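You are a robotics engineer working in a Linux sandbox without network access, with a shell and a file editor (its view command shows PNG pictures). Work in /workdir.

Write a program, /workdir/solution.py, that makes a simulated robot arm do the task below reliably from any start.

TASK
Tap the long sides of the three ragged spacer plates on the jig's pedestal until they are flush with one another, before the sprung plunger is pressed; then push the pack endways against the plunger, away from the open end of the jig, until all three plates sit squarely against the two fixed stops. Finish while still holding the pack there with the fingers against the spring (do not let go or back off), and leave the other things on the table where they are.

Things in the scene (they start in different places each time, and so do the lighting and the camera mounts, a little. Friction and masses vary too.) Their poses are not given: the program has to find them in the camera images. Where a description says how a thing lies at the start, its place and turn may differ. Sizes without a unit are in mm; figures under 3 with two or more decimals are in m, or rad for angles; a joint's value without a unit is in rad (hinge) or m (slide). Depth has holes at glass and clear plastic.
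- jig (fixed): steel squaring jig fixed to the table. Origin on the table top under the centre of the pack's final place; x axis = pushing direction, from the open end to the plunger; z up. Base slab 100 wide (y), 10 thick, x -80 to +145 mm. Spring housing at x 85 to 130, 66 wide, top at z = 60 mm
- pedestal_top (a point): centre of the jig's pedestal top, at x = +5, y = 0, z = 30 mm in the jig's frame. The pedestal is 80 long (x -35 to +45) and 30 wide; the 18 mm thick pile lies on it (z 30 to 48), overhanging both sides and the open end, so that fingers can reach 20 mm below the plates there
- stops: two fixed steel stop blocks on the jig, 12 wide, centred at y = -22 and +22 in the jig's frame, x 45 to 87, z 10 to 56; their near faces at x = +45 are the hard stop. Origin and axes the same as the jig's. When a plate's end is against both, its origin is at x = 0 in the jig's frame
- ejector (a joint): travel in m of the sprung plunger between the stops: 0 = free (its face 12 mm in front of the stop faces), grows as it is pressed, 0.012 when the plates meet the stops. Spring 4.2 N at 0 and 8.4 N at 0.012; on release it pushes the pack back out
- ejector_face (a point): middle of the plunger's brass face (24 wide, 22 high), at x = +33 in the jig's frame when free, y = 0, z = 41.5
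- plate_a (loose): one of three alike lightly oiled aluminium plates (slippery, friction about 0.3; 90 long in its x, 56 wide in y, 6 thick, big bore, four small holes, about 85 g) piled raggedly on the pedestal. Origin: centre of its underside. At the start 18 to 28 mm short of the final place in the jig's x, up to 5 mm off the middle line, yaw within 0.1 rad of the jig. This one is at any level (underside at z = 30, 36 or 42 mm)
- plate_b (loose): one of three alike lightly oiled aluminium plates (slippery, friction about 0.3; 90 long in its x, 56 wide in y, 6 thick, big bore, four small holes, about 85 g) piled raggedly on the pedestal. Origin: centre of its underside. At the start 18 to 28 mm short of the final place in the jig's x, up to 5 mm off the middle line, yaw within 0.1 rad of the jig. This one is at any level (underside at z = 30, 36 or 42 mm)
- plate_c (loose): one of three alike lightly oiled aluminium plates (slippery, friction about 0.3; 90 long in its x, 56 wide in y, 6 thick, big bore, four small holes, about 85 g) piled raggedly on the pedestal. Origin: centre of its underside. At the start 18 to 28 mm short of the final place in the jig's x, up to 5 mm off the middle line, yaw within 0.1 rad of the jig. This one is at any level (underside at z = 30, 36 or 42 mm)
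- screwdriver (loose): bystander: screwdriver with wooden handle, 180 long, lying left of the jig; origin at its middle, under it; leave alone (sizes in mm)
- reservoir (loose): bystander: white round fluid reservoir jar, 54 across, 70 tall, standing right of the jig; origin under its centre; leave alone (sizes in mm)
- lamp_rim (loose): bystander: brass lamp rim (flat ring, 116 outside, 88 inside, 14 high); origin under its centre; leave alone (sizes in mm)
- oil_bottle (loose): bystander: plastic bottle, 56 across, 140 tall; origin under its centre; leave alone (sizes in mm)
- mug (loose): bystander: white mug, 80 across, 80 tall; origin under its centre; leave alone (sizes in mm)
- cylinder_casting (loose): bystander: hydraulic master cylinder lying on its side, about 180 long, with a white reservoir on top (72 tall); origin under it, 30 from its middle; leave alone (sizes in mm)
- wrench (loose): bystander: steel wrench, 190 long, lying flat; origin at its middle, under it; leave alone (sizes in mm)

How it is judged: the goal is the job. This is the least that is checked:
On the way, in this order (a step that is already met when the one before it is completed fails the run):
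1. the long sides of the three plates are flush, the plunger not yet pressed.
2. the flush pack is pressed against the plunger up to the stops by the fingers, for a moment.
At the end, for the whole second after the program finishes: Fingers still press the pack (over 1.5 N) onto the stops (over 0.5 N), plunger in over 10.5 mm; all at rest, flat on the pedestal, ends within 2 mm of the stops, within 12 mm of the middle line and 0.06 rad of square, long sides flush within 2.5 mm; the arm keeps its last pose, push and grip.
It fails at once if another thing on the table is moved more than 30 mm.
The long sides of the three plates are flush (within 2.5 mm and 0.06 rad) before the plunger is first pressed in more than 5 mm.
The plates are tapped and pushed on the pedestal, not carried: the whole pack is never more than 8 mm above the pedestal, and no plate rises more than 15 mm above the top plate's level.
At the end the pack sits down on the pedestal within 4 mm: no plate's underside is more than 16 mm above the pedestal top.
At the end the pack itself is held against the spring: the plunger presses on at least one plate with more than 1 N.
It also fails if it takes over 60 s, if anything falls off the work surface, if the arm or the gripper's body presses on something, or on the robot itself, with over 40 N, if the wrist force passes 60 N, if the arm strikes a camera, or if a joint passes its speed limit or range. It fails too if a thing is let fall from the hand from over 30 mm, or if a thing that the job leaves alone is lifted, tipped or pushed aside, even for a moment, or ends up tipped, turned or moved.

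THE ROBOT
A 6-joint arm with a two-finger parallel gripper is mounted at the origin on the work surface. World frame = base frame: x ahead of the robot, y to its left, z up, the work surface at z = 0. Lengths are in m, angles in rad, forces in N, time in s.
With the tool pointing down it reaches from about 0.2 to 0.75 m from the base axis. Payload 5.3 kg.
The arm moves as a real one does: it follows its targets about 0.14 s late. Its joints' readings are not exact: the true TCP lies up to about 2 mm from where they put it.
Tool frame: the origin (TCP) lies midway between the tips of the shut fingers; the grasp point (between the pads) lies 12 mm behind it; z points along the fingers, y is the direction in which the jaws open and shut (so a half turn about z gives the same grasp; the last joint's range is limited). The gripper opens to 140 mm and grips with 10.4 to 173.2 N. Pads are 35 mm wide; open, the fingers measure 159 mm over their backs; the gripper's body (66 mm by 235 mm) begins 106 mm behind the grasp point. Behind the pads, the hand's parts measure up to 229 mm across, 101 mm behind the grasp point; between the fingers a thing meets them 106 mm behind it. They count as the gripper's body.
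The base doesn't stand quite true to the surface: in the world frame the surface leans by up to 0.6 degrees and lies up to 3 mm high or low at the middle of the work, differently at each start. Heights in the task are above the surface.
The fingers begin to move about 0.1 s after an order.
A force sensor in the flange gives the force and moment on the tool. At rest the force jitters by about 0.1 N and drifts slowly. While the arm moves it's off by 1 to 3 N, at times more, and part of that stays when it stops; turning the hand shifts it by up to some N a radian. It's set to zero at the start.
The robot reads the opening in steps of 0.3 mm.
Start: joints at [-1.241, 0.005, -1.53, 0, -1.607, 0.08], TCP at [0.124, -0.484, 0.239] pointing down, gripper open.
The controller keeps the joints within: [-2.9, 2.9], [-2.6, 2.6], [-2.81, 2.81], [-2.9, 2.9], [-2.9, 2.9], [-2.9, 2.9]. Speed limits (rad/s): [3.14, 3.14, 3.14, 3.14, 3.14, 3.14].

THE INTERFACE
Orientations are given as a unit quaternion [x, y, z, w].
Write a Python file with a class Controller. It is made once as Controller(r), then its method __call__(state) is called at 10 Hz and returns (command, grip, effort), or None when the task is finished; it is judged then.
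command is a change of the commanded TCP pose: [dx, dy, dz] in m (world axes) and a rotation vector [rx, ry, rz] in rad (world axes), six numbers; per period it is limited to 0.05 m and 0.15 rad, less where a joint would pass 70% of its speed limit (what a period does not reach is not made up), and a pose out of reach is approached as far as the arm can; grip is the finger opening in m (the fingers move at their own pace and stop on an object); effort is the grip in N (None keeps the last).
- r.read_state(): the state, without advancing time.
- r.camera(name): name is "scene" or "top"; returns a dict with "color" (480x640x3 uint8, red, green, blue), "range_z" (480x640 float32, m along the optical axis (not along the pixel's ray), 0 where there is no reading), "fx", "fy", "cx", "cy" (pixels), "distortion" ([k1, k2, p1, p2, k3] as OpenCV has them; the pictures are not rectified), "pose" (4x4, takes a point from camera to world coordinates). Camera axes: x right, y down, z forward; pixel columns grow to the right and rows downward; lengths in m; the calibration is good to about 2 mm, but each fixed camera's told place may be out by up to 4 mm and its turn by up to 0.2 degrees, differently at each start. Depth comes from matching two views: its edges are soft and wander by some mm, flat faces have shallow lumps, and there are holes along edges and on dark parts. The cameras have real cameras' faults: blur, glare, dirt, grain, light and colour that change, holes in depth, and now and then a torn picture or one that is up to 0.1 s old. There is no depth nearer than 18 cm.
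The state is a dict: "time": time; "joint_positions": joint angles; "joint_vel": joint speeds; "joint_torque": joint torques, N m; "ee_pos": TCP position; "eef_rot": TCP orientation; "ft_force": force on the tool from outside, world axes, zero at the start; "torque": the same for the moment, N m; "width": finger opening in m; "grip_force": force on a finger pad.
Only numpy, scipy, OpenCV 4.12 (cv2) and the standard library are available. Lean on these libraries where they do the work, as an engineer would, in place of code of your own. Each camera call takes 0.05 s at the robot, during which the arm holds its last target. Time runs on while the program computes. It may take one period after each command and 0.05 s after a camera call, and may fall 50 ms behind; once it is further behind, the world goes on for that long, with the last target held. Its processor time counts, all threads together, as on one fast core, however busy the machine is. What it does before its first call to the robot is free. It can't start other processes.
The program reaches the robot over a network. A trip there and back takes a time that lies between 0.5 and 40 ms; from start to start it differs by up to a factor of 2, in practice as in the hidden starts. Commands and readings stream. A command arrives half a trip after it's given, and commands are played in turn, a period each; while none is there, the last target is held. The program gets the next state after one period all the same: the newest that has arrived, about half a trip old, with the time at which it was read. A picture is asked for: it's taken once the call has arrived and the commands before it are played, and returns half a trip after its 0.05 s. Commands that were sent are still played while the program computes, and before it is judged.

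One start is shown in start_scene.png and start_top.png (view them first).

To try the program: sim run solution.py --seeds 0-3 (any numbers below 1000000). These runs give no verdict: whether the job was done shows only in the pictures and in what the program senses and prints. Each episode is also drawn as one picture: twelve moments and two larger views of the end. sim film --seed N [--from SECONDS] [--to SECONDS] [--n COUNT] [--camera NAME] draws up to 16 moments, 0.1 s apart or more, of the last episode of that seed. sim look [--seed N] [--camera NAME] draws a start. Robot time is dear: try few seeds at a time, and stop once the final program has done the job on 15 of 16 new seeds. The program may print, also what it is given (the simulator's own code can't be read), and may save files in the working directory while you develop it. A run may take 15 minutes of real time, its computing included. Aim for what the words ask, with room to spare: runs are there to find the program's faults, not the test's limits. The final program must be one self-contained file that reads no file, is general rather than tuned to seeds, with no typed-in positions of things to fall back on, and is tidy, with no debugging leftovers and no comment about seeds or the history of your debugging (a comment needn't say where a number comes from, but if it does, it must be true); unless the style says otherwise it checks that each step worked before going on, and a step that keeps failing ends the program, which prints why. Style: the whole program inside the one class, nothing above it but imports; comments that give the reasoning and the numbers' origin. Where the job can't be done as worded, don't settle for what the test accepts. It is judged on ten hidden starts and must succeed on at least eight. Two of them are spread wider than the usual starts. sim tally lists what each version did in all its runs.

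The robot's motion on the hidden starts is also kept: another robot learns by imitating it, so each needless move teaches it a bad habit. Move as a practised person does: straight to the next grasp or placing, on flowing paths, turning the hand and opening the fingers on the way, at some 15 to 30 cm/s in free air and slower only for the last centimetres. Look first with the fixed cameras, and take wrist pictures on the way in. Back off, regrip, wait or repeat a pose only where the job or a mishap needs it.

View /workdir/start_scene.png

View /workdir/start_top.png

```bash
cd /workdir; ls -la; sim --help; sim run --help; sim film --help; sim look --help; nproc; python3 -c "import matplotlib; print(1)"
```

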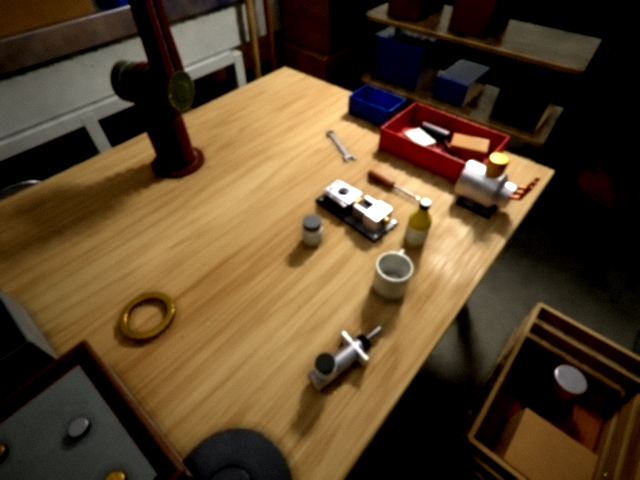

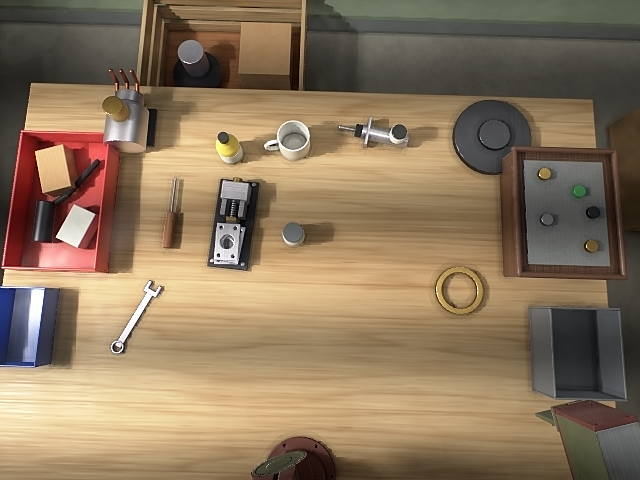

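```text
total 712
drwxr-xr-x  3 agent agent   4096 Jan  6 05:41 .
drwxr-xr-x 23 root  root    4096 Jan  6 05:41 ..
drwxr-xr-x  2 agent agent   4096 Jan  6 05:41 pics
-rw-r--r--  1 agent agent 382574 Jan  1  1970 start_scene.png
-rw-r--r--  1 agent agent 327874 Jan  1  1970 start_top.png
usage: sim [-h] {run,look,film,tally} ...

positional arguments:
  {run,look,film,tally}

options:
  -h, --help            show this help message and exit
usage: sim run [-h] [--seeds SEEDS] [--film] program

positional arguments:
  program

options:
  -h, --help     show this help message and exit
  --seeds SEEDS
  --film
usage: sim film [-h] [--seed SEED] [--from START] [--to STOP] [--n N]
                [--camera CAMERA]

options:
  -h, --help       show this help message and exit
  --seed SEED
  --from START
  --to STOP
  --n N
  --camera CAMERA
usage: sim look [-h] [--seed SEED] [--camera CAMERA]

options:
  -h, --help       show this help message and exit
  --seed SEED
  --camera CAMERA
4
Traceback (most recent call last):
  File "<string>", line 1, in <module>
    import matplotlib; print(1)
    ^^^^^^^^^^^^^^^^^
ModuleNotFoundError: No module named 'matplotlib'
```

```bash
cd /workdir; mkdir -p data; cat > grab.py <<'E'
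import numpy as np, pickle, time, os
class Controller:
    def __init__(s, r):
        s.r=r
    def __call__(s, st):
        d={'top':[s.r.camera('top') for _ in range(5)],'scene':[s.r.camera('scene') for _ in range(3)],'st':st}
        n='data/%d.pkl'%(abs(d['top'][0]['pose'][0,3])*1e7)
        pickle.dump(d,open('/workdir/'+n,'wb'))
        print(n,st)
        for c in('top','scene'): print({k:v for k,v in d[c][0].items() if k not in('color','range_z')})
        return None
E
sim run grab.py --seeds 0-7; ls data pics
```

```text
seed 0: ran (1.92 s)
  peaks (forces smoothed over 0.04 s; joint_speed as a share of its limit): {'wrist_N': 0.06, 'joint_speed': 0.0}
  printed:
    data/3827028.pkl {'time': 0.0, 'joint_positions': array([-1.24080056e+00,  5.59809197e-03, -1.53023864e+00,  1.65615511e-04,
           -1.60670327e+00,  8.01950508e-02]), 'joint_vel': array([ 0.00147248, -0.00083936, -0.00279418, -0.00091765, -0.00207677,
            0.00030696]), 'joint_torque': array([-5.67389040e-02, -2.83470702e+01,  3.43776091e+01, -1.64266290e+00,
            3.53883407e-02,  3.20447366e-03]), 'ee_pos': array([ 0.12360301, -0.48420979,  0.238033  ]), 'eef_rot': array([ 7.89688628e-01, -6.13507653e-01, -3.50757459e-04, -3.28912074e-04]), 'ft_force': array([0., 0., 0.]), 'torque': array([-8.67642838e-05, -1.22080119e-03,  7.38475337e-04]), 'grip_force': 0.0, 'width': 0.14041499999999998}
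    {'fx': 490.5, 'fy': 490.5, 'cx': 316.42, 'cy': 217.2, 'distortion': array([-0.,  0.,  0.,  0.,  0.]), 'pose': array([[-0.00586496, -0.98071441,  0.19535825,  0.38270285],
           [-0.99997572,  0.00648709,  0.0025449 , -0.0174773 ],
           [-0.00376313, -0.19533858, -0.98072865,  1.19945155],
           [ 0.        ,  0.        ,  0.        ,  1.        ]])}
    {'fx': 349.2266666666667, 'fy': 349.2266666666667, 'cx': 317.3666666666666, 'cy': 245.17999999999998, 'distortion': array([0., 0., 0., 0., 0.]), 'pose': array([[ 0.76014836,  0.50791773, -0.40520865,  0.95258628],
           [ 0.64973433, -0.58993569,  0.47939669, -0.41882798],
           [ 0.00444703, -0.62769058, -0.77845023,  0.73099834],
           [ 0.        ,  0.        ,  0.        ,  1.        ]])}
seed 1: ran (1.92 s)
  peaks (forces smoothed over 0.04 s; joint_speed as a share of its limit): {'wrist_N': 0.08, 'joint_speed': 0.0}
  printed:
    data/3775726.pkl {'time': 0.0, 'joint_positions': array([-1.24080383e+00,  5.60108556e-03, -1.53024736e+00,  1.56872230e-04,
           -1.60670085e+00,  8.02011316e-02]), 'joint_vel': array([-3.11839503e-04,  5.13528590e-04, -2.33959166e-03, -4.12744115e-06,
            3.15029571e-03,  2.78612315e-03]), 'joint_torque': array([ 2.38539734e-01, -2.84805946e+01,  2.83825915e+01, -1.57746078e+00,
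            2.30860181e-02,  7.44591639e-03]), 'ee_pos': array([ 0.12359704, -0.48420894,  0.23802766]), 'eef_rot': array([ 7.89685663e-01, -6.13511466e-01, -3.57039891e-04, -3.27805965e-04]), 'ft_force': array([0., 0., 0.]), 'torque': array([0.01414978, 0.00943264, 0.00533179]), 'grip_force': 0.0, 'width': 0.14041499999999998}
    {'fx': 490.5, 'fy': 490.5, 'cx': 316.42, 'cy': 217.2, 'distortion': array([-0.,  0.,  0.,  0.,  0.]), 'pose': array([[-4.11685328e-02, -9.79924261e-01,  1.95073304e-01,
             3.77572606e-01],
           [-9.99126912e-01,  4.17647761e-02, -1.05740588e-03,
            -3.14442642e-04],
           [-7.11101520e-03, -1.94946520e-01, -9.80788095e-01,
             1.22123211e+00],
           [ 0.00000000e+00,  0.00000000e+00,  0.00000000e+00,
             1.00000000e+00]])}
    {'fx': 349.2266666666667, 'fy': 349.2266666666667, 'cx': 317.3666666666666, 'cy': 245.17999999999998, 'distortion': array([0., 0., 0., 0., 0.]), 'pose': array([[ 7.77135964e-01,  4.69525777e-01, -4.19052786e-01,
             9.60116868e-01],
           [ 6.29332363e-01, -5.80522177e-01,  5.16657313e-01,
            -4.36372109e-01],
           [-6.85509504e-04, -6.65236459e-01, -7.46632429e-01,
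             6.91406033e-01],
           [ 0.00000000e+00,  0.00000000e+00,  0.00000000e+00,
             1.00000000e+00]])}
seed 2: ran (1.93 s)
  peaks (forces smoothed over 0.04 s; joint_speed as a share of its limit): {'wrist_N': 0.04, 'joint_speed': 0.0}
  printed:
    data/3749894.pkl {'time': 0.0, 'joint_positions': array([-1.24079416e+00,  5.60017208e-03, -1.53024018e+00,  1.67033818e-04,
           -1.60670518e+00,  8.02027008e-02]), 'joint_vel': array([-0.00110858, -0.00120131,  0.00135529,  0.00135895,  0.00198997,
           -0.00216103]), 'joint_torque': array([-1.25269525e-01, -2.83379931e+01,  3.43801345e+01, -1.65789291e+00,
            4.05425737e-02, -5.66932638e-03]), 'ee_pos': array([ 0.12360621, -0.48420741,  0.23803112]), 'eef_rot': array([ 7.89688259e-01, -6.13508126e-01, -3.52682312e-04, -3.31017447e-04]), 'ft_force': array([0., 0., 0.]), 'torque': array([-0.00021722,  0.00205565,  0.00155016]), 'grip_force': 0.0, 'width': 0.14041499999999998}
    {'fx': 490.5, 'fy': 490.5, 'cx': 316.42, 'cy': 217.2, 'distortion': array([-0.,  0.,  0.,  0.,  0.]), 'pose': array([[ 0.01462407, -0.97973309,  0.19977287,  0.37498948],
           [-0.99966884, -0.01855694, -0.01782834,  0.00844958],
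           [ 0.02117419, -0.19944599, -0.97968002,  1.22163238],
           [ 0.        ,  0.        ,  0.        ,  1.        ]])}
    {'fx': 349.2266666666667, 'fy': 349.2266666666667, 'cx': 317.3666666666666, 'cy': 245.17999999999998, 'distortion': array([0., 0., 0., 0., 0.]), 'pose': array([[ 0.75301299,  0.50878693, -0.41726166,  0.97114187],
           [ 0.65793567, -0.59143538,  0.46618113, -0.41518205],
           [-0.00959644, -0.62557178, -0.78010759,  0.71564236],
           [ 0.        ,  0.        ,  0.        ,  1.        ]])}
seed 3: ran (1.94 s)
  peaks (forces smoothed over 0.04 s; joint_speed as a share of its limit): {'wrist_N': 0.06, 'joint_speed': 0.0}
  printed:
    data/3782777.pkl {'time': 0.0, 'joint_positions': array([-1.24079337e+00,  5.60185079e-03, -1.53024805e+00,  1.70785555e-04,
           -1.60669602e+00,  8.01999272e-02]), 'joint_vel': array([-0.00136502,  0.00139716,  0.00039248,  0.00147809, -0.00061731,
           -0.00149557]), 'joint_torque': array([-2.92760205e-01, -3.26303382e+01,  2.83622186e+01, -2.25231876e+00,
            9.21492498e-04, -1.24072731e-03]), 'ee_pos': array([ 0.12360833, -0.48420742,  0.23802617]), 'eef_rot': array([ 7.89689393e-01, -6.13506666e-01, -3.51818998e-04, -3.32693712e-04]), 'ft_force': array([0., 0., 0.]), 'torque': array([-0.01113934,  0.00174473,  0.0084918 ]), 'grip_force': 0.0, 'width': 0.14041499999999998}
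    {'fx': 490.5, 'fy': 490.5, 'cx': 316.42, 'cy': 217.2, 'distortion': array([-0.,  0.,  0.,  0.,  0.]), 'pose': array([[ 0.02310692, -0.9835259 ,  0.17928436,  0.3782778 ],
           [-0.99968465, -0.02096752,  0.01381906, -0.00351083],
           [-0.00983225, -0.17954714, -0.98370023,  1.21932576],
           [ 0.        ,  0.        ,  0.        ,  1.        ]])}
    {'fx': 349.2266666666667, 'fy': 349.2266666666667, 'cx': 317.3666666666666, 'cy': 245.17999999999998, 'distortion': array([0., 0., 0., 0., 0.]), 'pose': array([[ 0.7562854 ,  0.51242423, -0.40676013,  0.96383934],
           [ 0.65421784, -0.58700053,  0.47689558, -0.42817024],
           [ 0.00560443, -0.6267789 , -0.779177  ,  0.71960709],
           [ 0.        ,  0.        ,  0.        ,  1.        ]])}
seed 4: ran (1.97 s)
  peaks (forces smoothed over 0.04 s; joint_speed as a share of its limit): {'wrist_N': 0.07, 'joint_speed': 0.0}
  printed:
    data/3753158.pkl {'time': 0.0, 'joint_positions': array([-1.24080262e+00,  5.60174062e-03, -1.53024664e+00,  1.61738536e-04,
           -1.60669929e+00,  8.01997209e-02]), 'joint_vel': array([-0.00037885,  0.00073242, -0.00114786, -0.00133274, -0.00092194,
            0.00046573]), 'joint_torque': array([ 1.88523786e-01, -2.85702278e+01,  2.83671540e+01, -1.58832920e+00,
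           -1.53424304e-03, -4.27104591e-03]), 'ee_pos': array([ 0.12359991, -0.48420903,  0.23802742]), 'eef_rot': array([ 7.89686519e-01, -6.13510364e-01, -3.55024822e-04, -3.29392556e-04]), 'ft_force': array([0., 0., 0.]), 'torque': array([ 0.00197603, -0.00369584,  0.0172947 ]), 'grip_force': 0.0, 'width': 0.14041499999999998}
    {'fx': 490.5, 'fy': 490.5, 'cx': 316.42, 'cy': 217.2, 'distortion': array([-0.,  0.,  0.,  0.,  0.]), 'pose': array([[ 0.09197219, -0.97577381,  0.19851091,  0.37531587],
           [-0.99574831, -0.09115406,  0.01327585, -0.01163254],
           [ 0.00514085, -0.19888791, -0.98000876,  1.22808011],
           [ 0.        ,  0.        ,  0.        ,  1.        ]])}
    {'fx': 349.2266666666667, 'fy': 349.2266666666667, 'cx': 317.3666666666666, 'cy': 245.17999999999998, 'distortion': array([0., 0., 0., 0., 0.]), 'pose': array([[ 0.74436515,  0.49964087, -0.44303446,  0.97298755],
           [ 0.66764215, -0.56996391,  0.4789521 , -0.3991424 ],
           [-0.01320961, -0.65230373, -0.75784257,  0.71902645],
           [ 0.        ,  0.        ,  0.        ,  1.        ]])}
seed 5: ran (1.89 s)
  peaks (forces smoothed over 0.04 s; joint_speed as a share of its limit): {'wrist_N': 0.06, 'joint_speed': 0.0}
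  printed:
    data/3766022.pkl {'time': 0.0, 'joint_positions': array([-1.24079643e+00,  5.59705525e-03, -1.53024661e+00,  1.62166692e-04,
           -1.60670314e+00,  8.01969561e-02]), 'joint_vel': array([ 0.00084397,  0.00301309, -0.00221344, -0.00255431,  0.00169813,
           -0.00018579]), 'joint_torque': array([-9.70852830e-02, -3.22593012e+01,  2.83990339e+01, -1.64230483e+00,
            4.57788553e-02,  3.70626113e-03]), 'ee_pos': array([ 0.12360257, -0.48420671,  0.23802974]), 'eef_rot': array([ 7.89689271e-01, -6.13506822e-01, -3.54551667e-04, -3.29337187e-04]), 'ft_force': array([0., 0., 0.]), 'torque': array([-0.01664426, -0.00585397, -0.00141999]), 'grip_force': 0.0, 'width': 0.14041499999999998}
    {'fx': 490.5, 'fy': 490.5, 'cx': 316.42, 'cy': 217.2, 'distortion': array([-0.,  0.,  0.,  0.,  0.]), 'pose': array([[-1.46620766e-02, -9.81478913e-01,  1.91008288e-01,
             3.76602271e-01],
           [-9.99864505e-01,  1.29620410e-02, -1.01467846e-02,
             1.11172436e-03],
           [ 7.48299786e-03, -1.91131180e-01, -9.81535978e-01,
             1.21004488e+00],
           [ 0.00000000e+00,  0.00000000e+00,  0.00000000e+00,
             1.00000000e+00]])}
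    {'fx': 349.2266666666667, 'fy': 349.2266666666667, 'cx': 317.3666666666666, 'cy': 245.17999999999998, 'distortion': array([0., 0., 0., 0., 0.]), 'pose': array([[ 0.76970129,  0.49814487, -0.39926385,  0.95796462],
           [ 0.63814437, -0.58250952,  0.50344257, -0.43436548],
           [ 0.01821234, -0.64228837, -0.76624667,  0.71277177],
           [ 0.        ,  0.        ,  0.        ,  1.        ]])}
seed 6: ran (1.9 s)
  peaks (forces smoothed over 0.04 s; joint_speed as a share of its limit): {'wrist_N': 0.04, 'joint_speed': 0.0}
  printed:
    data/4130803.pkl {'time': 0.0, 'joint_positions': array([-1.24080518e+00,  5.59790823e-03, -1.53024158e+00,  1.59105939e-04,
           -1.60670487e+00,  8.02024809e-02]), 'joint_vel': array([-0.00169091,  0.00228856,  0.00085551, -0.00153299, -0.00112942,
            0.00057488]), 'joint_torque': array([ 1.72498188e-01, -2.84244841e+01,  3.43703925e+01, -2.10444865e+00,
            3.45051568e-02,  3.61120118e-03]), 'ee_pos': array([ 0.12359752, -0.48420946,  0.23803199]), 'eef_rot': array([ 7.89684863e-01, -6.13512497e-01, -3.54361943e-04, -3.27384917e-04]), 'ft_force': array([0., 0., 0.]), 'torque': array([ 0.00205867, -0.0111386 ,  0.00768048]), 'grip_force': 0.0, 'width': 0.14041499999999998}
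    {'fx': 490.5, 'fy': 490.5, 'cx': 316.42, 'cy': 217.2, 'distortion': array([-0.,  0.,  0.,  0.,  0.]), 'pose': array([[ 1.18234099e-02, -9.84992401e-01,  1.72192266e-01,
             4.13080317e-01],
           [-9.99929788e-01, -1.17830483e-02,  1.25654118e-03,
            -1.70961323e-02],
           [ 7.91266278e-04, -1.72195033e-01, -9.85062559e-01,
             1.21554177e+00],
           [ 0.00000000e+00,  0.00000000e+00,  0.00000000e+00,
             1.00000000e+00]])}
    {'fx': 349.2266666666667, 'fy': 349.2266666666667, 'cx': 317.3666666666666, 'cy': 245.17999999999998, 'distortion': array([0., 0., 0., 0., 0.]), 'pose': array([[ 0.77178486,  0.48524637, -0.4109551 ,  0.95880623],
           [ 0.63588111, -0.59080905,  0.49658824, -0.42349477],
           [-0.00182835, -0.64457787, -0.76453648,  0.72267955],
           [ 0.        ,  0.        ,  0.        ,  1.        ]])}
seed 7: ran (1.91 s)
  peaks (forces smoothed over 0.04 s; joint_speed as a share of its limit): {'wrist_N': 0.03, 'joint_speed': 0.0}
  printed:
    data/3591263.pkl {'time': 0.0, 'joint_positions': array([-1.24079733e+00,  5.60011205e-03, -1.53024202e+00,  1.64631511e-04,
           -1.60670224e+00,  8.01975612e-02]), 'joint_vel': array([-1.24720658e-03, -3.08353057e-05,  1.60583265e-04,  1.47633075e-04,
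            1.64597238e-03, -1.73163831e-03]), 'joint_torque': array([-2.18471883e-01, -2.83291639e+01,  3.43734375e+01, -2.21374012e+00,
            3.54027567e-02, -1.10841286e-02]), 'ee_pos': array([ 0.12360386, -0.4842086 ,  0.23803036]), 'eef_rot': array([ 7.89688838e-01, -6.13507381e-01, -3.52857233e-04, -3.29699127e-04]), 'ft_force': array([0., 0., 0.]), 'torque': array([ 0.01312601, -0.00457517, -0.01211929]), 'grip_force': 0.0, 'width': 0.14041499999999998}
    {'fx': 490.5, 'fy': 490.5, 'cx': 316.42, 'cy': 217.2, 'distortion': array([-0.,  0.,  0.,  0.,  0.]), 'pose': array([[ 1.11035162e-01, -9.71264244e-01,  2.10515940e-01,
             3.59126329e-01],
           [-9.93816034e-01, -1.08315152e-01,  2.44441834e-02,
            -1.91234753e-02],
           [-9.39695279e-04, -2.11928281e-01, -9.77284770e-01,
             1.20313017e+00],
           [ 0.00000000e+00,  0.00000000e+00,  0.00000000e+00,
             1.00000000e+00]])}
    {'fx': 349.2266666666667, 'fy': 349.2266666666667, 'cx': 317.3666666666666, 'cy': 245.17999999999998, 'distortion': array([0., 0., 0., 0., 0.]), 'pose': array([[ 0.79212816,  0.46165763, -0.39925582,  0.94398892],
           [ 0.61025792, -0.6107061 ,  0.50460215, -0.43921398],
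           [-0.01087453, -0.6433586 , -0.76548773,  0.69239797],
           [ 0.        ,  0.        ,  0.        ,  1.        ]])}
8 run
data:
3591263.pkl
3749894.pkl
3753158.pkl
3766022.pkl
3775726.pkl
3782777.pkl
3827028.pkl
4130803.pkl

pics:
```

```bash
cd /workdir; i=0; for n in 3827028 3775726 3749894 3782777 3753158 3766022 4130803 3591263; do mv data/$n.pkl data/s$i.pkl; i=$((i+1)); done
cat > v.py <<'E'
import numpy as np,cv2,pickle
D=[pickle.load(open(f'data/s{i}.pkl','rb')) for i in range(8)]
im=[d['top'][0]['color'][60:380,100:540,::-1] for d in D]
cv2.imwrite('a.png',np.vstack([np.hstack(im[:4]),np.hstack(im[4:])]))
def cloud(c,z):
    v,u=np.mgrid[:480,:640]
    P=np.dstack([(u-c['cx'])/c['fx']*z,(v-c['cy'])/c['fy']*z,z])
    return P@c['pose'][:3,:3].T+c['pose'][:3,3]
o=[]
for d in D:
    c=d['top'][0];z=c['range_z'];h=cloud(c,z)[...,2]
    m=cv2.applyColorMap(np.clip((h+.01)/.09*255,0,255).astype('u1'),cv2.COLORMAP_TURBO);m[z==0]=0
    o.append(m[60:380,100:540])
cv2.imwrite('b.png',np.vstack([np.hstack(o[:4]),np.hstack(o[4:])]))
E
python3 v.py
```

View /workdir/a.png

View /workdir/b.png

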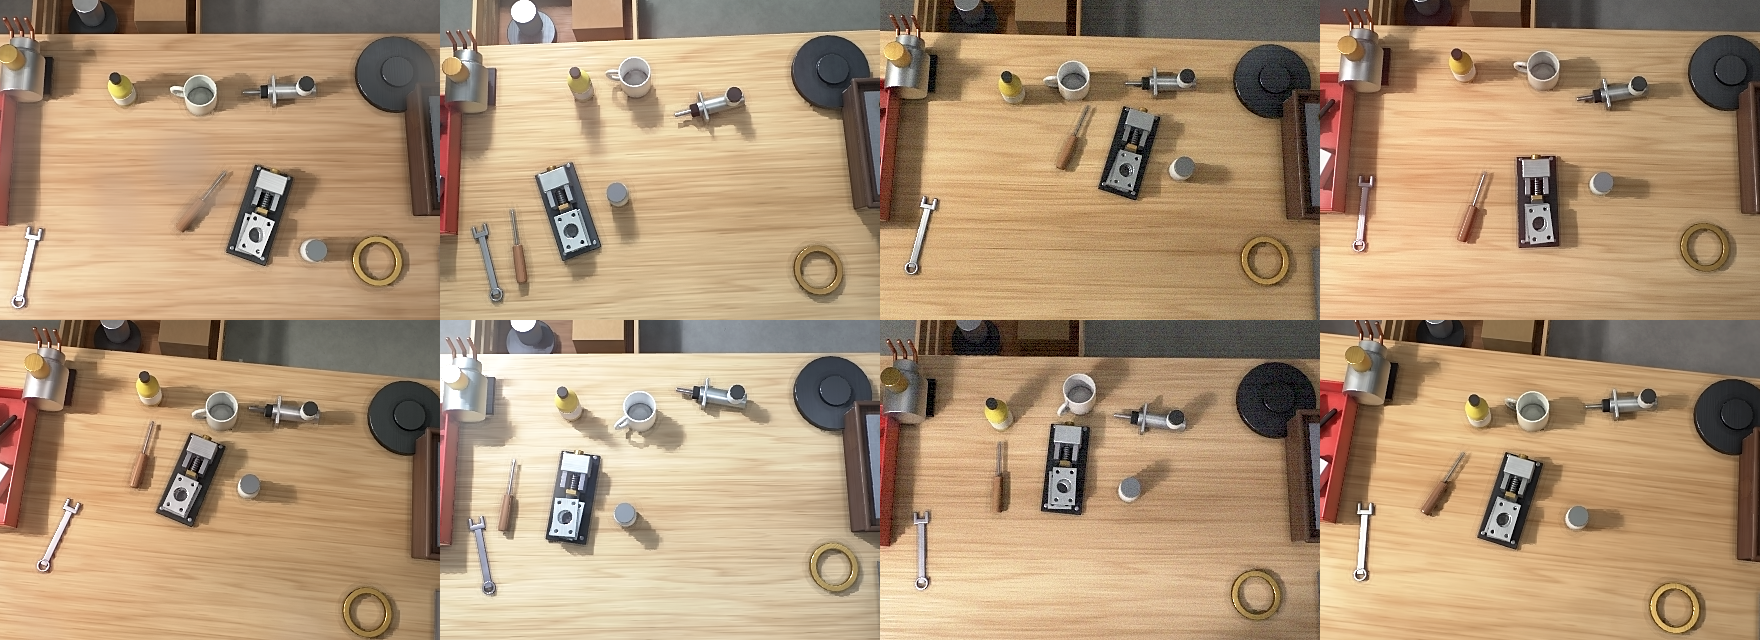

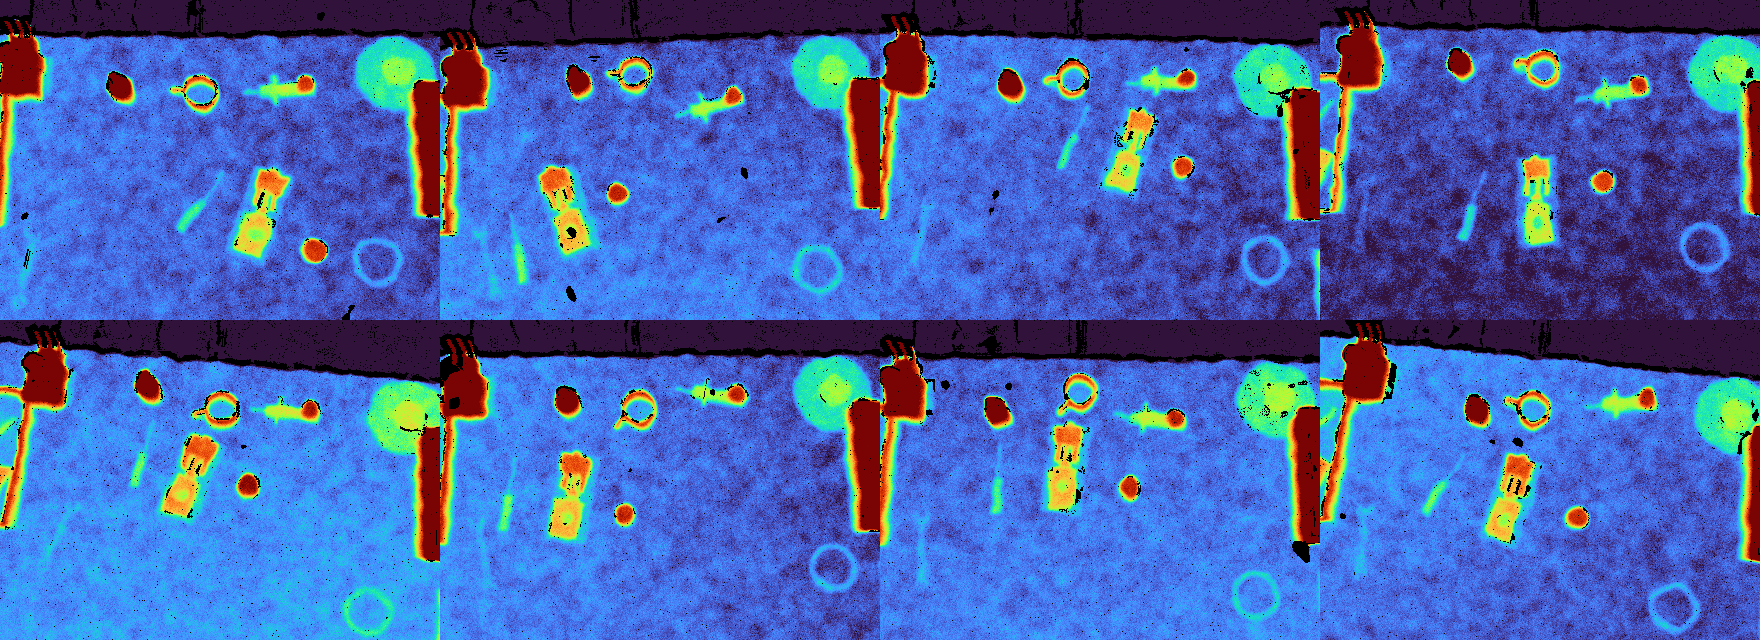

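```bash
cd /workdir; cat > v.py <<'E'
import numpy as np,cv2,pickle
D=[pickle.load(open(f'data/s{i}.pkl','rb')) for i in range(8)]
C=[(262,215),(126,210),(252,152),(218,200),(192,158),(134,177),(188,148),(192,180)]
o=[];o2=[]
for d,(u,v) in zip(D,C):
    u+=100;v+=60
    im=np.median([c['color'] for c in d['top'][:3]],0).astype('u1')[...,::-1]
    o.append(cv2.resize(im[v-60:v+60,u-40:u+40],None,fx=5,fy=5,interpolation=cv2.INTER_CUBIC))
    c=d['top'][0];ray=c['pose'][:3,:3]@[(u-c['cx'])/c['fx'],(v-c['cy'])/c['fy'],1];p=c['pose'][:3,3]+ray*(.03-c['pose'][2,3])/ray[2];print(p)
    c=d['scene'][0];q=c['pose'][:3,:3].T@(p-c['pose'][:3,3]);u=int(q[0]/q[2]*c['fx']+c['cx']);v=int(q[1]/q[2]*c['fx']+c['cy'])
    im=np.median([c['color'] for c in d['scene'][:3]],0).astype('u1')[...,::-1]
    o2.append(cv2.resize(im[v-50:v+50,u-50:u+50],None,fx=4,fy=4,interpolation=cv2.INTER_CUBIC))
cv2.imwrite('a.png',np.vstack([np.hstack(o[:4]),np.hstack(o[4:])]))
cv2.imwrite('b.png',np.vstack([np.hstack(o2[:4]),np.hstack(o2[4:])]))
E
python3 v.py
```

View /workdir/a.png

View /workdir/b.png

```text
[ 0.47500013 -0.12184894  0.03      ]
[0.49328092 0.22308117 0.03      ]
[ 0.63286779 -0.10160924  0.03      ]
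[0.48959233 0.00692498 0.03      ]
[0.61031679 0.06497585 0.03      ]
[0.559895   0.18980561 0.03      ]
[0.64246885 0.05464206 0.03      ]
[0.54909268 0.06274745 0.03      ]
```

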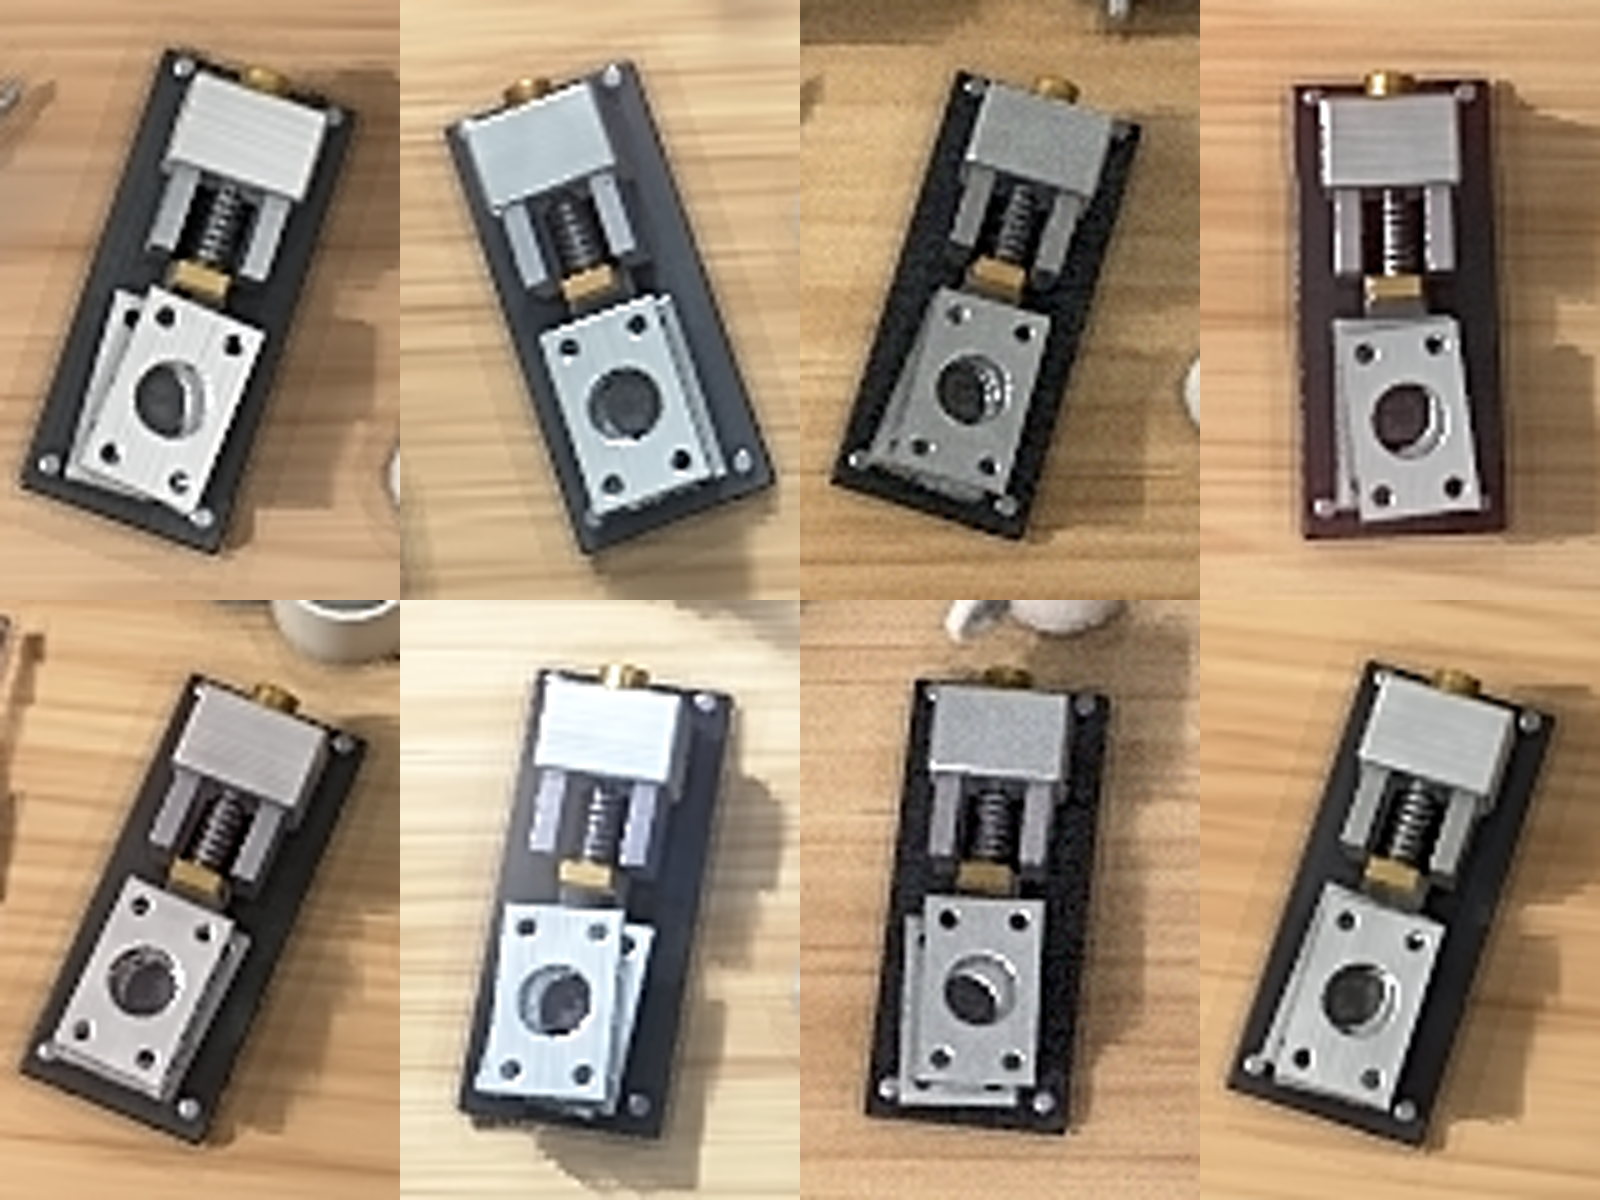

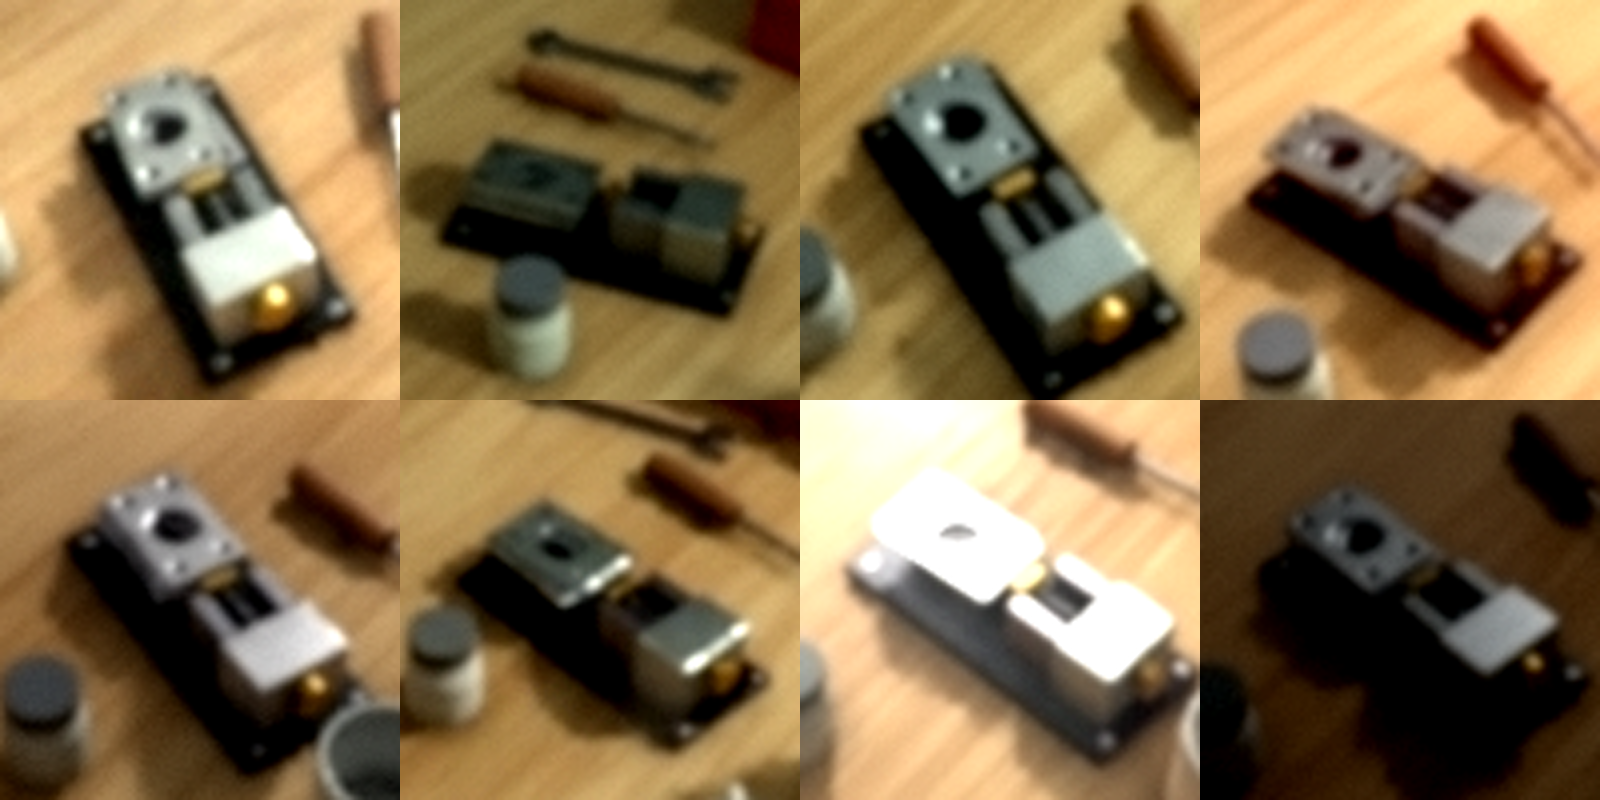

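```bash
cd /workdir; cat > per.py <<'E'
import numpy as np,cv2,pickle,time,sys
from scipy.optimize import least_squares
from scipy.ndimage import map_coordinates
from scipy.spatial.transform import Rotation
BOXES=((-.080,.145,-.050,.050,.010),(-.068,.022,-.030,.030,.048),(.033,.085,-.012,.012,.050),(.045,.087,.016,.028,.056),(.045,.087,-.028,-.016,.056),(.085,.130,-.033,.033,.060))
def to_world(pose,p): return Rotation.from_euler('z',pose[2]).apply(p)+[pose[0],pose[1],0]
def project(c,P):
    q=(P-c['pose'][:3,3])@c['pose'][:3,:3]
    return q[...,:2]/q[...,2:]*[c['fx'],c['fy']]+[c['cx'],c['cy']]
def heights(shots,cell=.004):
    c=shots[0];Z=np.array([s['range_z'] for s in shots]);n=(Z>0).sum(0);v,u=np.nonzero(n);z=Z.sum(0)[v,u]/n[v,u]
    ray=np.c_[(u-c['cx'])/c['fx']*z,(v-c['cy'])/c['fy']*z,z]@c['pose'][:3,:3].T;eye=c['pose'][:3,3];P=ray+eye
    T=P[(abs(P[:,2])<.025)&(abs(P[:,0]-.5)<.28)&(abs(P[:,1])<.4)][::20];A=np.c_[T[:,:2],np.ones(len(T))]
    pl=least_squares(lambda k:A@k-T[:,2],np.zeros(3),loss='cauchy',f_scale=.003).x
    P=eye+ray*(eye[2]/(eye[2]-P[:,:2]@pl[:2]-pl[2]))[:,None]
    bins=(np.arange(.1,.95,cell),np.arange(-.55,.55,cell))
    N=np.histogram2d(P[:,0],P[:,1],bins)[0];S=np.histogram2d(P[:,0],P[:,1],bins,weights=np.clip(P[:,2],0,.1))[0]
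    H=(cv2.GaussianBlur(S,(0,0),1)/(cv2.GaussianBlur(N,(0,0),1)+1e-6)).astype('f4')
    return H,pl,P
def coarse(H,cell=.004):
    g=np.arange(-36,37)*cell;X,Y=np.meshgrid(g,g,indexing='ij');res=[]
    for yaw in np.arange(-np.pi,np.pi,.1):
        c,s=np.cos(yaw),np.sin(yaw);x=c*X+s*Y+.0325;y=-s*X+c*Y;T=np.zeros(X.shape,'f4')
        for a,b,cc,d,h in BOXES:T[(x>a)&(x<b)&(y>cc)&(y<d)]=h
        _,m,_,(j,i)=cv2.minMaxLoc(cv2.matchTemplate(H,cv2.GaussianBlur(T,(0,0),1.2),cv2.TM_CCOEFF_NORMED))
        res.append((m,.1+(i+36.5)*cell-.0325*c,-.55+(j+36.5)*cell-.0325*s,yaw))
    res.sort(reverse=True);b=res[0]
    return np.array(b[1:]),b[0],max(r[0] for r in res if abs(r[3]-b[3])>.8)
def fine(shots,pose):
    c=shots[0];G=cv2.GaussianBlur(np.median([s['color'].mean(2) for s in shots],0),(0,0),.7)
    pts=[];nor=[]
    for s in(-1,1):
        for x in np.linspace(-.074,.139,40):pts.append((x,s*.05,0));nor.append((0,s,0))
        for y in np.linspace(-.044,.044,20):pts.append((.0325+s*.1125,y,0));nor.append((s,0,0))
    pts=np.array(pts);nor=np.array(nor,float)
    for reach in(.012,.005,.003):
        W=to_world(pose,pts);N=to_world([0,0,pose[2]],nor);W[:,2]=np.where(((c['pose'][:3,3]-W)*N).sum(1)>0,0,.01)
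        t=np.arange(-reach,reach+1e-9,.00025);S=W[:,None]+t[:,None]*N[:,None]
        f=lambda d:map_coordinates(G,project(c,S+d*N[:,None]).transpose(2,0,1)[::-1],order=1)
        st=f(.0015)-f(-.0015);k=st.argmax(1);E=S[np.arange(len(k)),k]
        r=least_squares(lambda p:((to_world(p,pts)-E)*N).sum(1),pose,loss='cauchy',f_scale=.001);pose=r.x
    return pose,(abs(r.fun)<.0015).mean(),E,r.fun
if __name__=='__main__':
  o=[];o2=[]
  for i in range(8):
    d=pickle.load(open(f'data/s{i}.pkl','rb'));t=time.process_time()
    H,pl,_=heights(d['top'][:3]);t1=time.process_time();p,m,m2=coarse(H);t2=time.process_time();q,inl,E,f=fine(d['top'][:3],p);t3=time.process_time()
    Hs,pls,_=heights(d['scene']);ps,ms,_=coarse(Hs)
    qs,inls,Es,_=fine(d['scene'],q)
    print(i,np.round([t1-t,t2-t1,t3-t2],2),'z',np.round([pl@[*q[:2],1],pls@[*q[:2],1]],4),round(m,2),round(m2,2),q.round(4),(p-q).round(4),round(inl,2),'scene',(qs-q).round(4),round(inls,2),(ps-q).round(3),round(ms,2),np.round([np.median(x)*1e3 for x in np.split(f,[40,60,100])],1))
    for nm,EE,oo in(('top',E,o),('scene',Es,o2)):
        c=d[nm][0];u,v=project(c,to_world(q,[.03,0,.02])).astype(int);im=cv2.resize(c['color'][v-55:v+55,u-50:u+50,::-1],None,fx=4,fy=4,interpolation=cv2.INTER_CUBIC)
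        F=lambda P:((project(c,P)-[u-50,v-55]+.5)*4-.5).round().astype('i4')
        for a,b,cc,dd,h in BOXES:cv2.polylines(im,[F(to_world(q,[(a,cc,h),(b,cc,h),(b,dd,h),(a,dd,h)]))],True,(0,255,0))
        for e in F(EE):cv2.circle(im,tuple(map(int,e)),1,(0,0,255))
        oo.append(im)
  cv2.imwrite('a.png',np.vstack([np.hstack(o[:4]),np.hstack(o[4:])]));cv2.imwrite('b.png',np.vstack([np.hstack(o2[:4]),np.hstack(o2[4:])]))
E
python3 per.py
```

View /workdir/a.png

View /workdir/b.png

```text
0 [0.44 0.23 0.07] z [-0.0001  0.0039] 0.8 0.78 [ 0.4486 -0.1072 -0.3386] [ 0.0067 -0.0019 -0.003 ] 0.92 scene [-0.0083  0.0003 -0.0061] 0.72 [-0.013  0.002 -0.003] 0.78 [-0.3 -0.5 -0.2 -1. ]
1 [0.32 0.26 0.07] z [0.0035 0.0042] 0.83 0.81 [0.4642 0.2145 0.3133] [ 0.0024  0.0052 -0.0549] 0.9 scene [ 0.002  -0.0058 -0.0061] 0.48 [-0.002  0.009 -0.055] 0.75 [-0.  -0.3  0.  -1.2]
2 [0.35 0.24 0.07] z [-0.0008  0.0005] 0.81 0.8 [ 0.6074 -0.0878 -0.2848] [-0.0001  0.0027 -0.0568] 0.92 scene [-0.0047  0.0001 -0.0017] 0.78 [-0.012  0.011 -0.057] 0.78 [ 0.2 -0.1  0.1 -1.4]
3 [0.38 0.21 0.07] z [-0.0056 -0.0072] 0.94 0.91 [0.4574 0.0073 0.0543] [0.0042 0.0028 0.0041] 0.8 scene [-0.0003 -0.0003  0.0074] 0.56 [-0.004  0.011  0.004] 0.89 [0.8 0.2 1.  0.1]
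4 [0.33 0.27 0.06] z [0.0062 0.0049] 0.86 0.84 [ 0.5823  0.0788 -0.295 ] [ 0.0011  0.008  -0.0466] 0.91 scene [-0.0077  0.0041  0.0158] 0.49 [-0.011  0.02  -0.047] 0.8 [ 0.5 -0.2  0.5 -0.4]
5 [0.34 0.27 0.06] z [ 0.0039 -0.0029] 0.86 0.83 [ 0.5327  0.201  -0.1524] [0.0011 0.0036 0.0108] 0.88 scene [-0.0025 -0.0026  0.0127] 0.47 [-0.002  0.019 -0.089] 0.79 [ 0.7 -0.   0.6  0.1]
6 [0.35 0.24 0.06] z [0.0024 0.0025] 0.9 0.88 [ 0.6145  0.0655 -0.0846] [-0.001  -0.0001  0.043 ] 0.9 scene [ 0.0019 -0.0001  0.0305] 0.49 [-0.009  0.015 -0.057] 0.83 [ 0.2 -0.3  0.3 -2.9]
7 [0.29 0.26 0.06] z [0.0021 0.0046] 0.96 0.94 [ 0.5222  0.0749 -0.1893] [ 0.0043  0.0049 -0.0522] 0.96 scene [ 0.0019 -0.0158  0.004 ] 0.42 [-0.004  0.017 -0.052] 0.91 [ 0.4 -0.2  0.5 -0.6]
```

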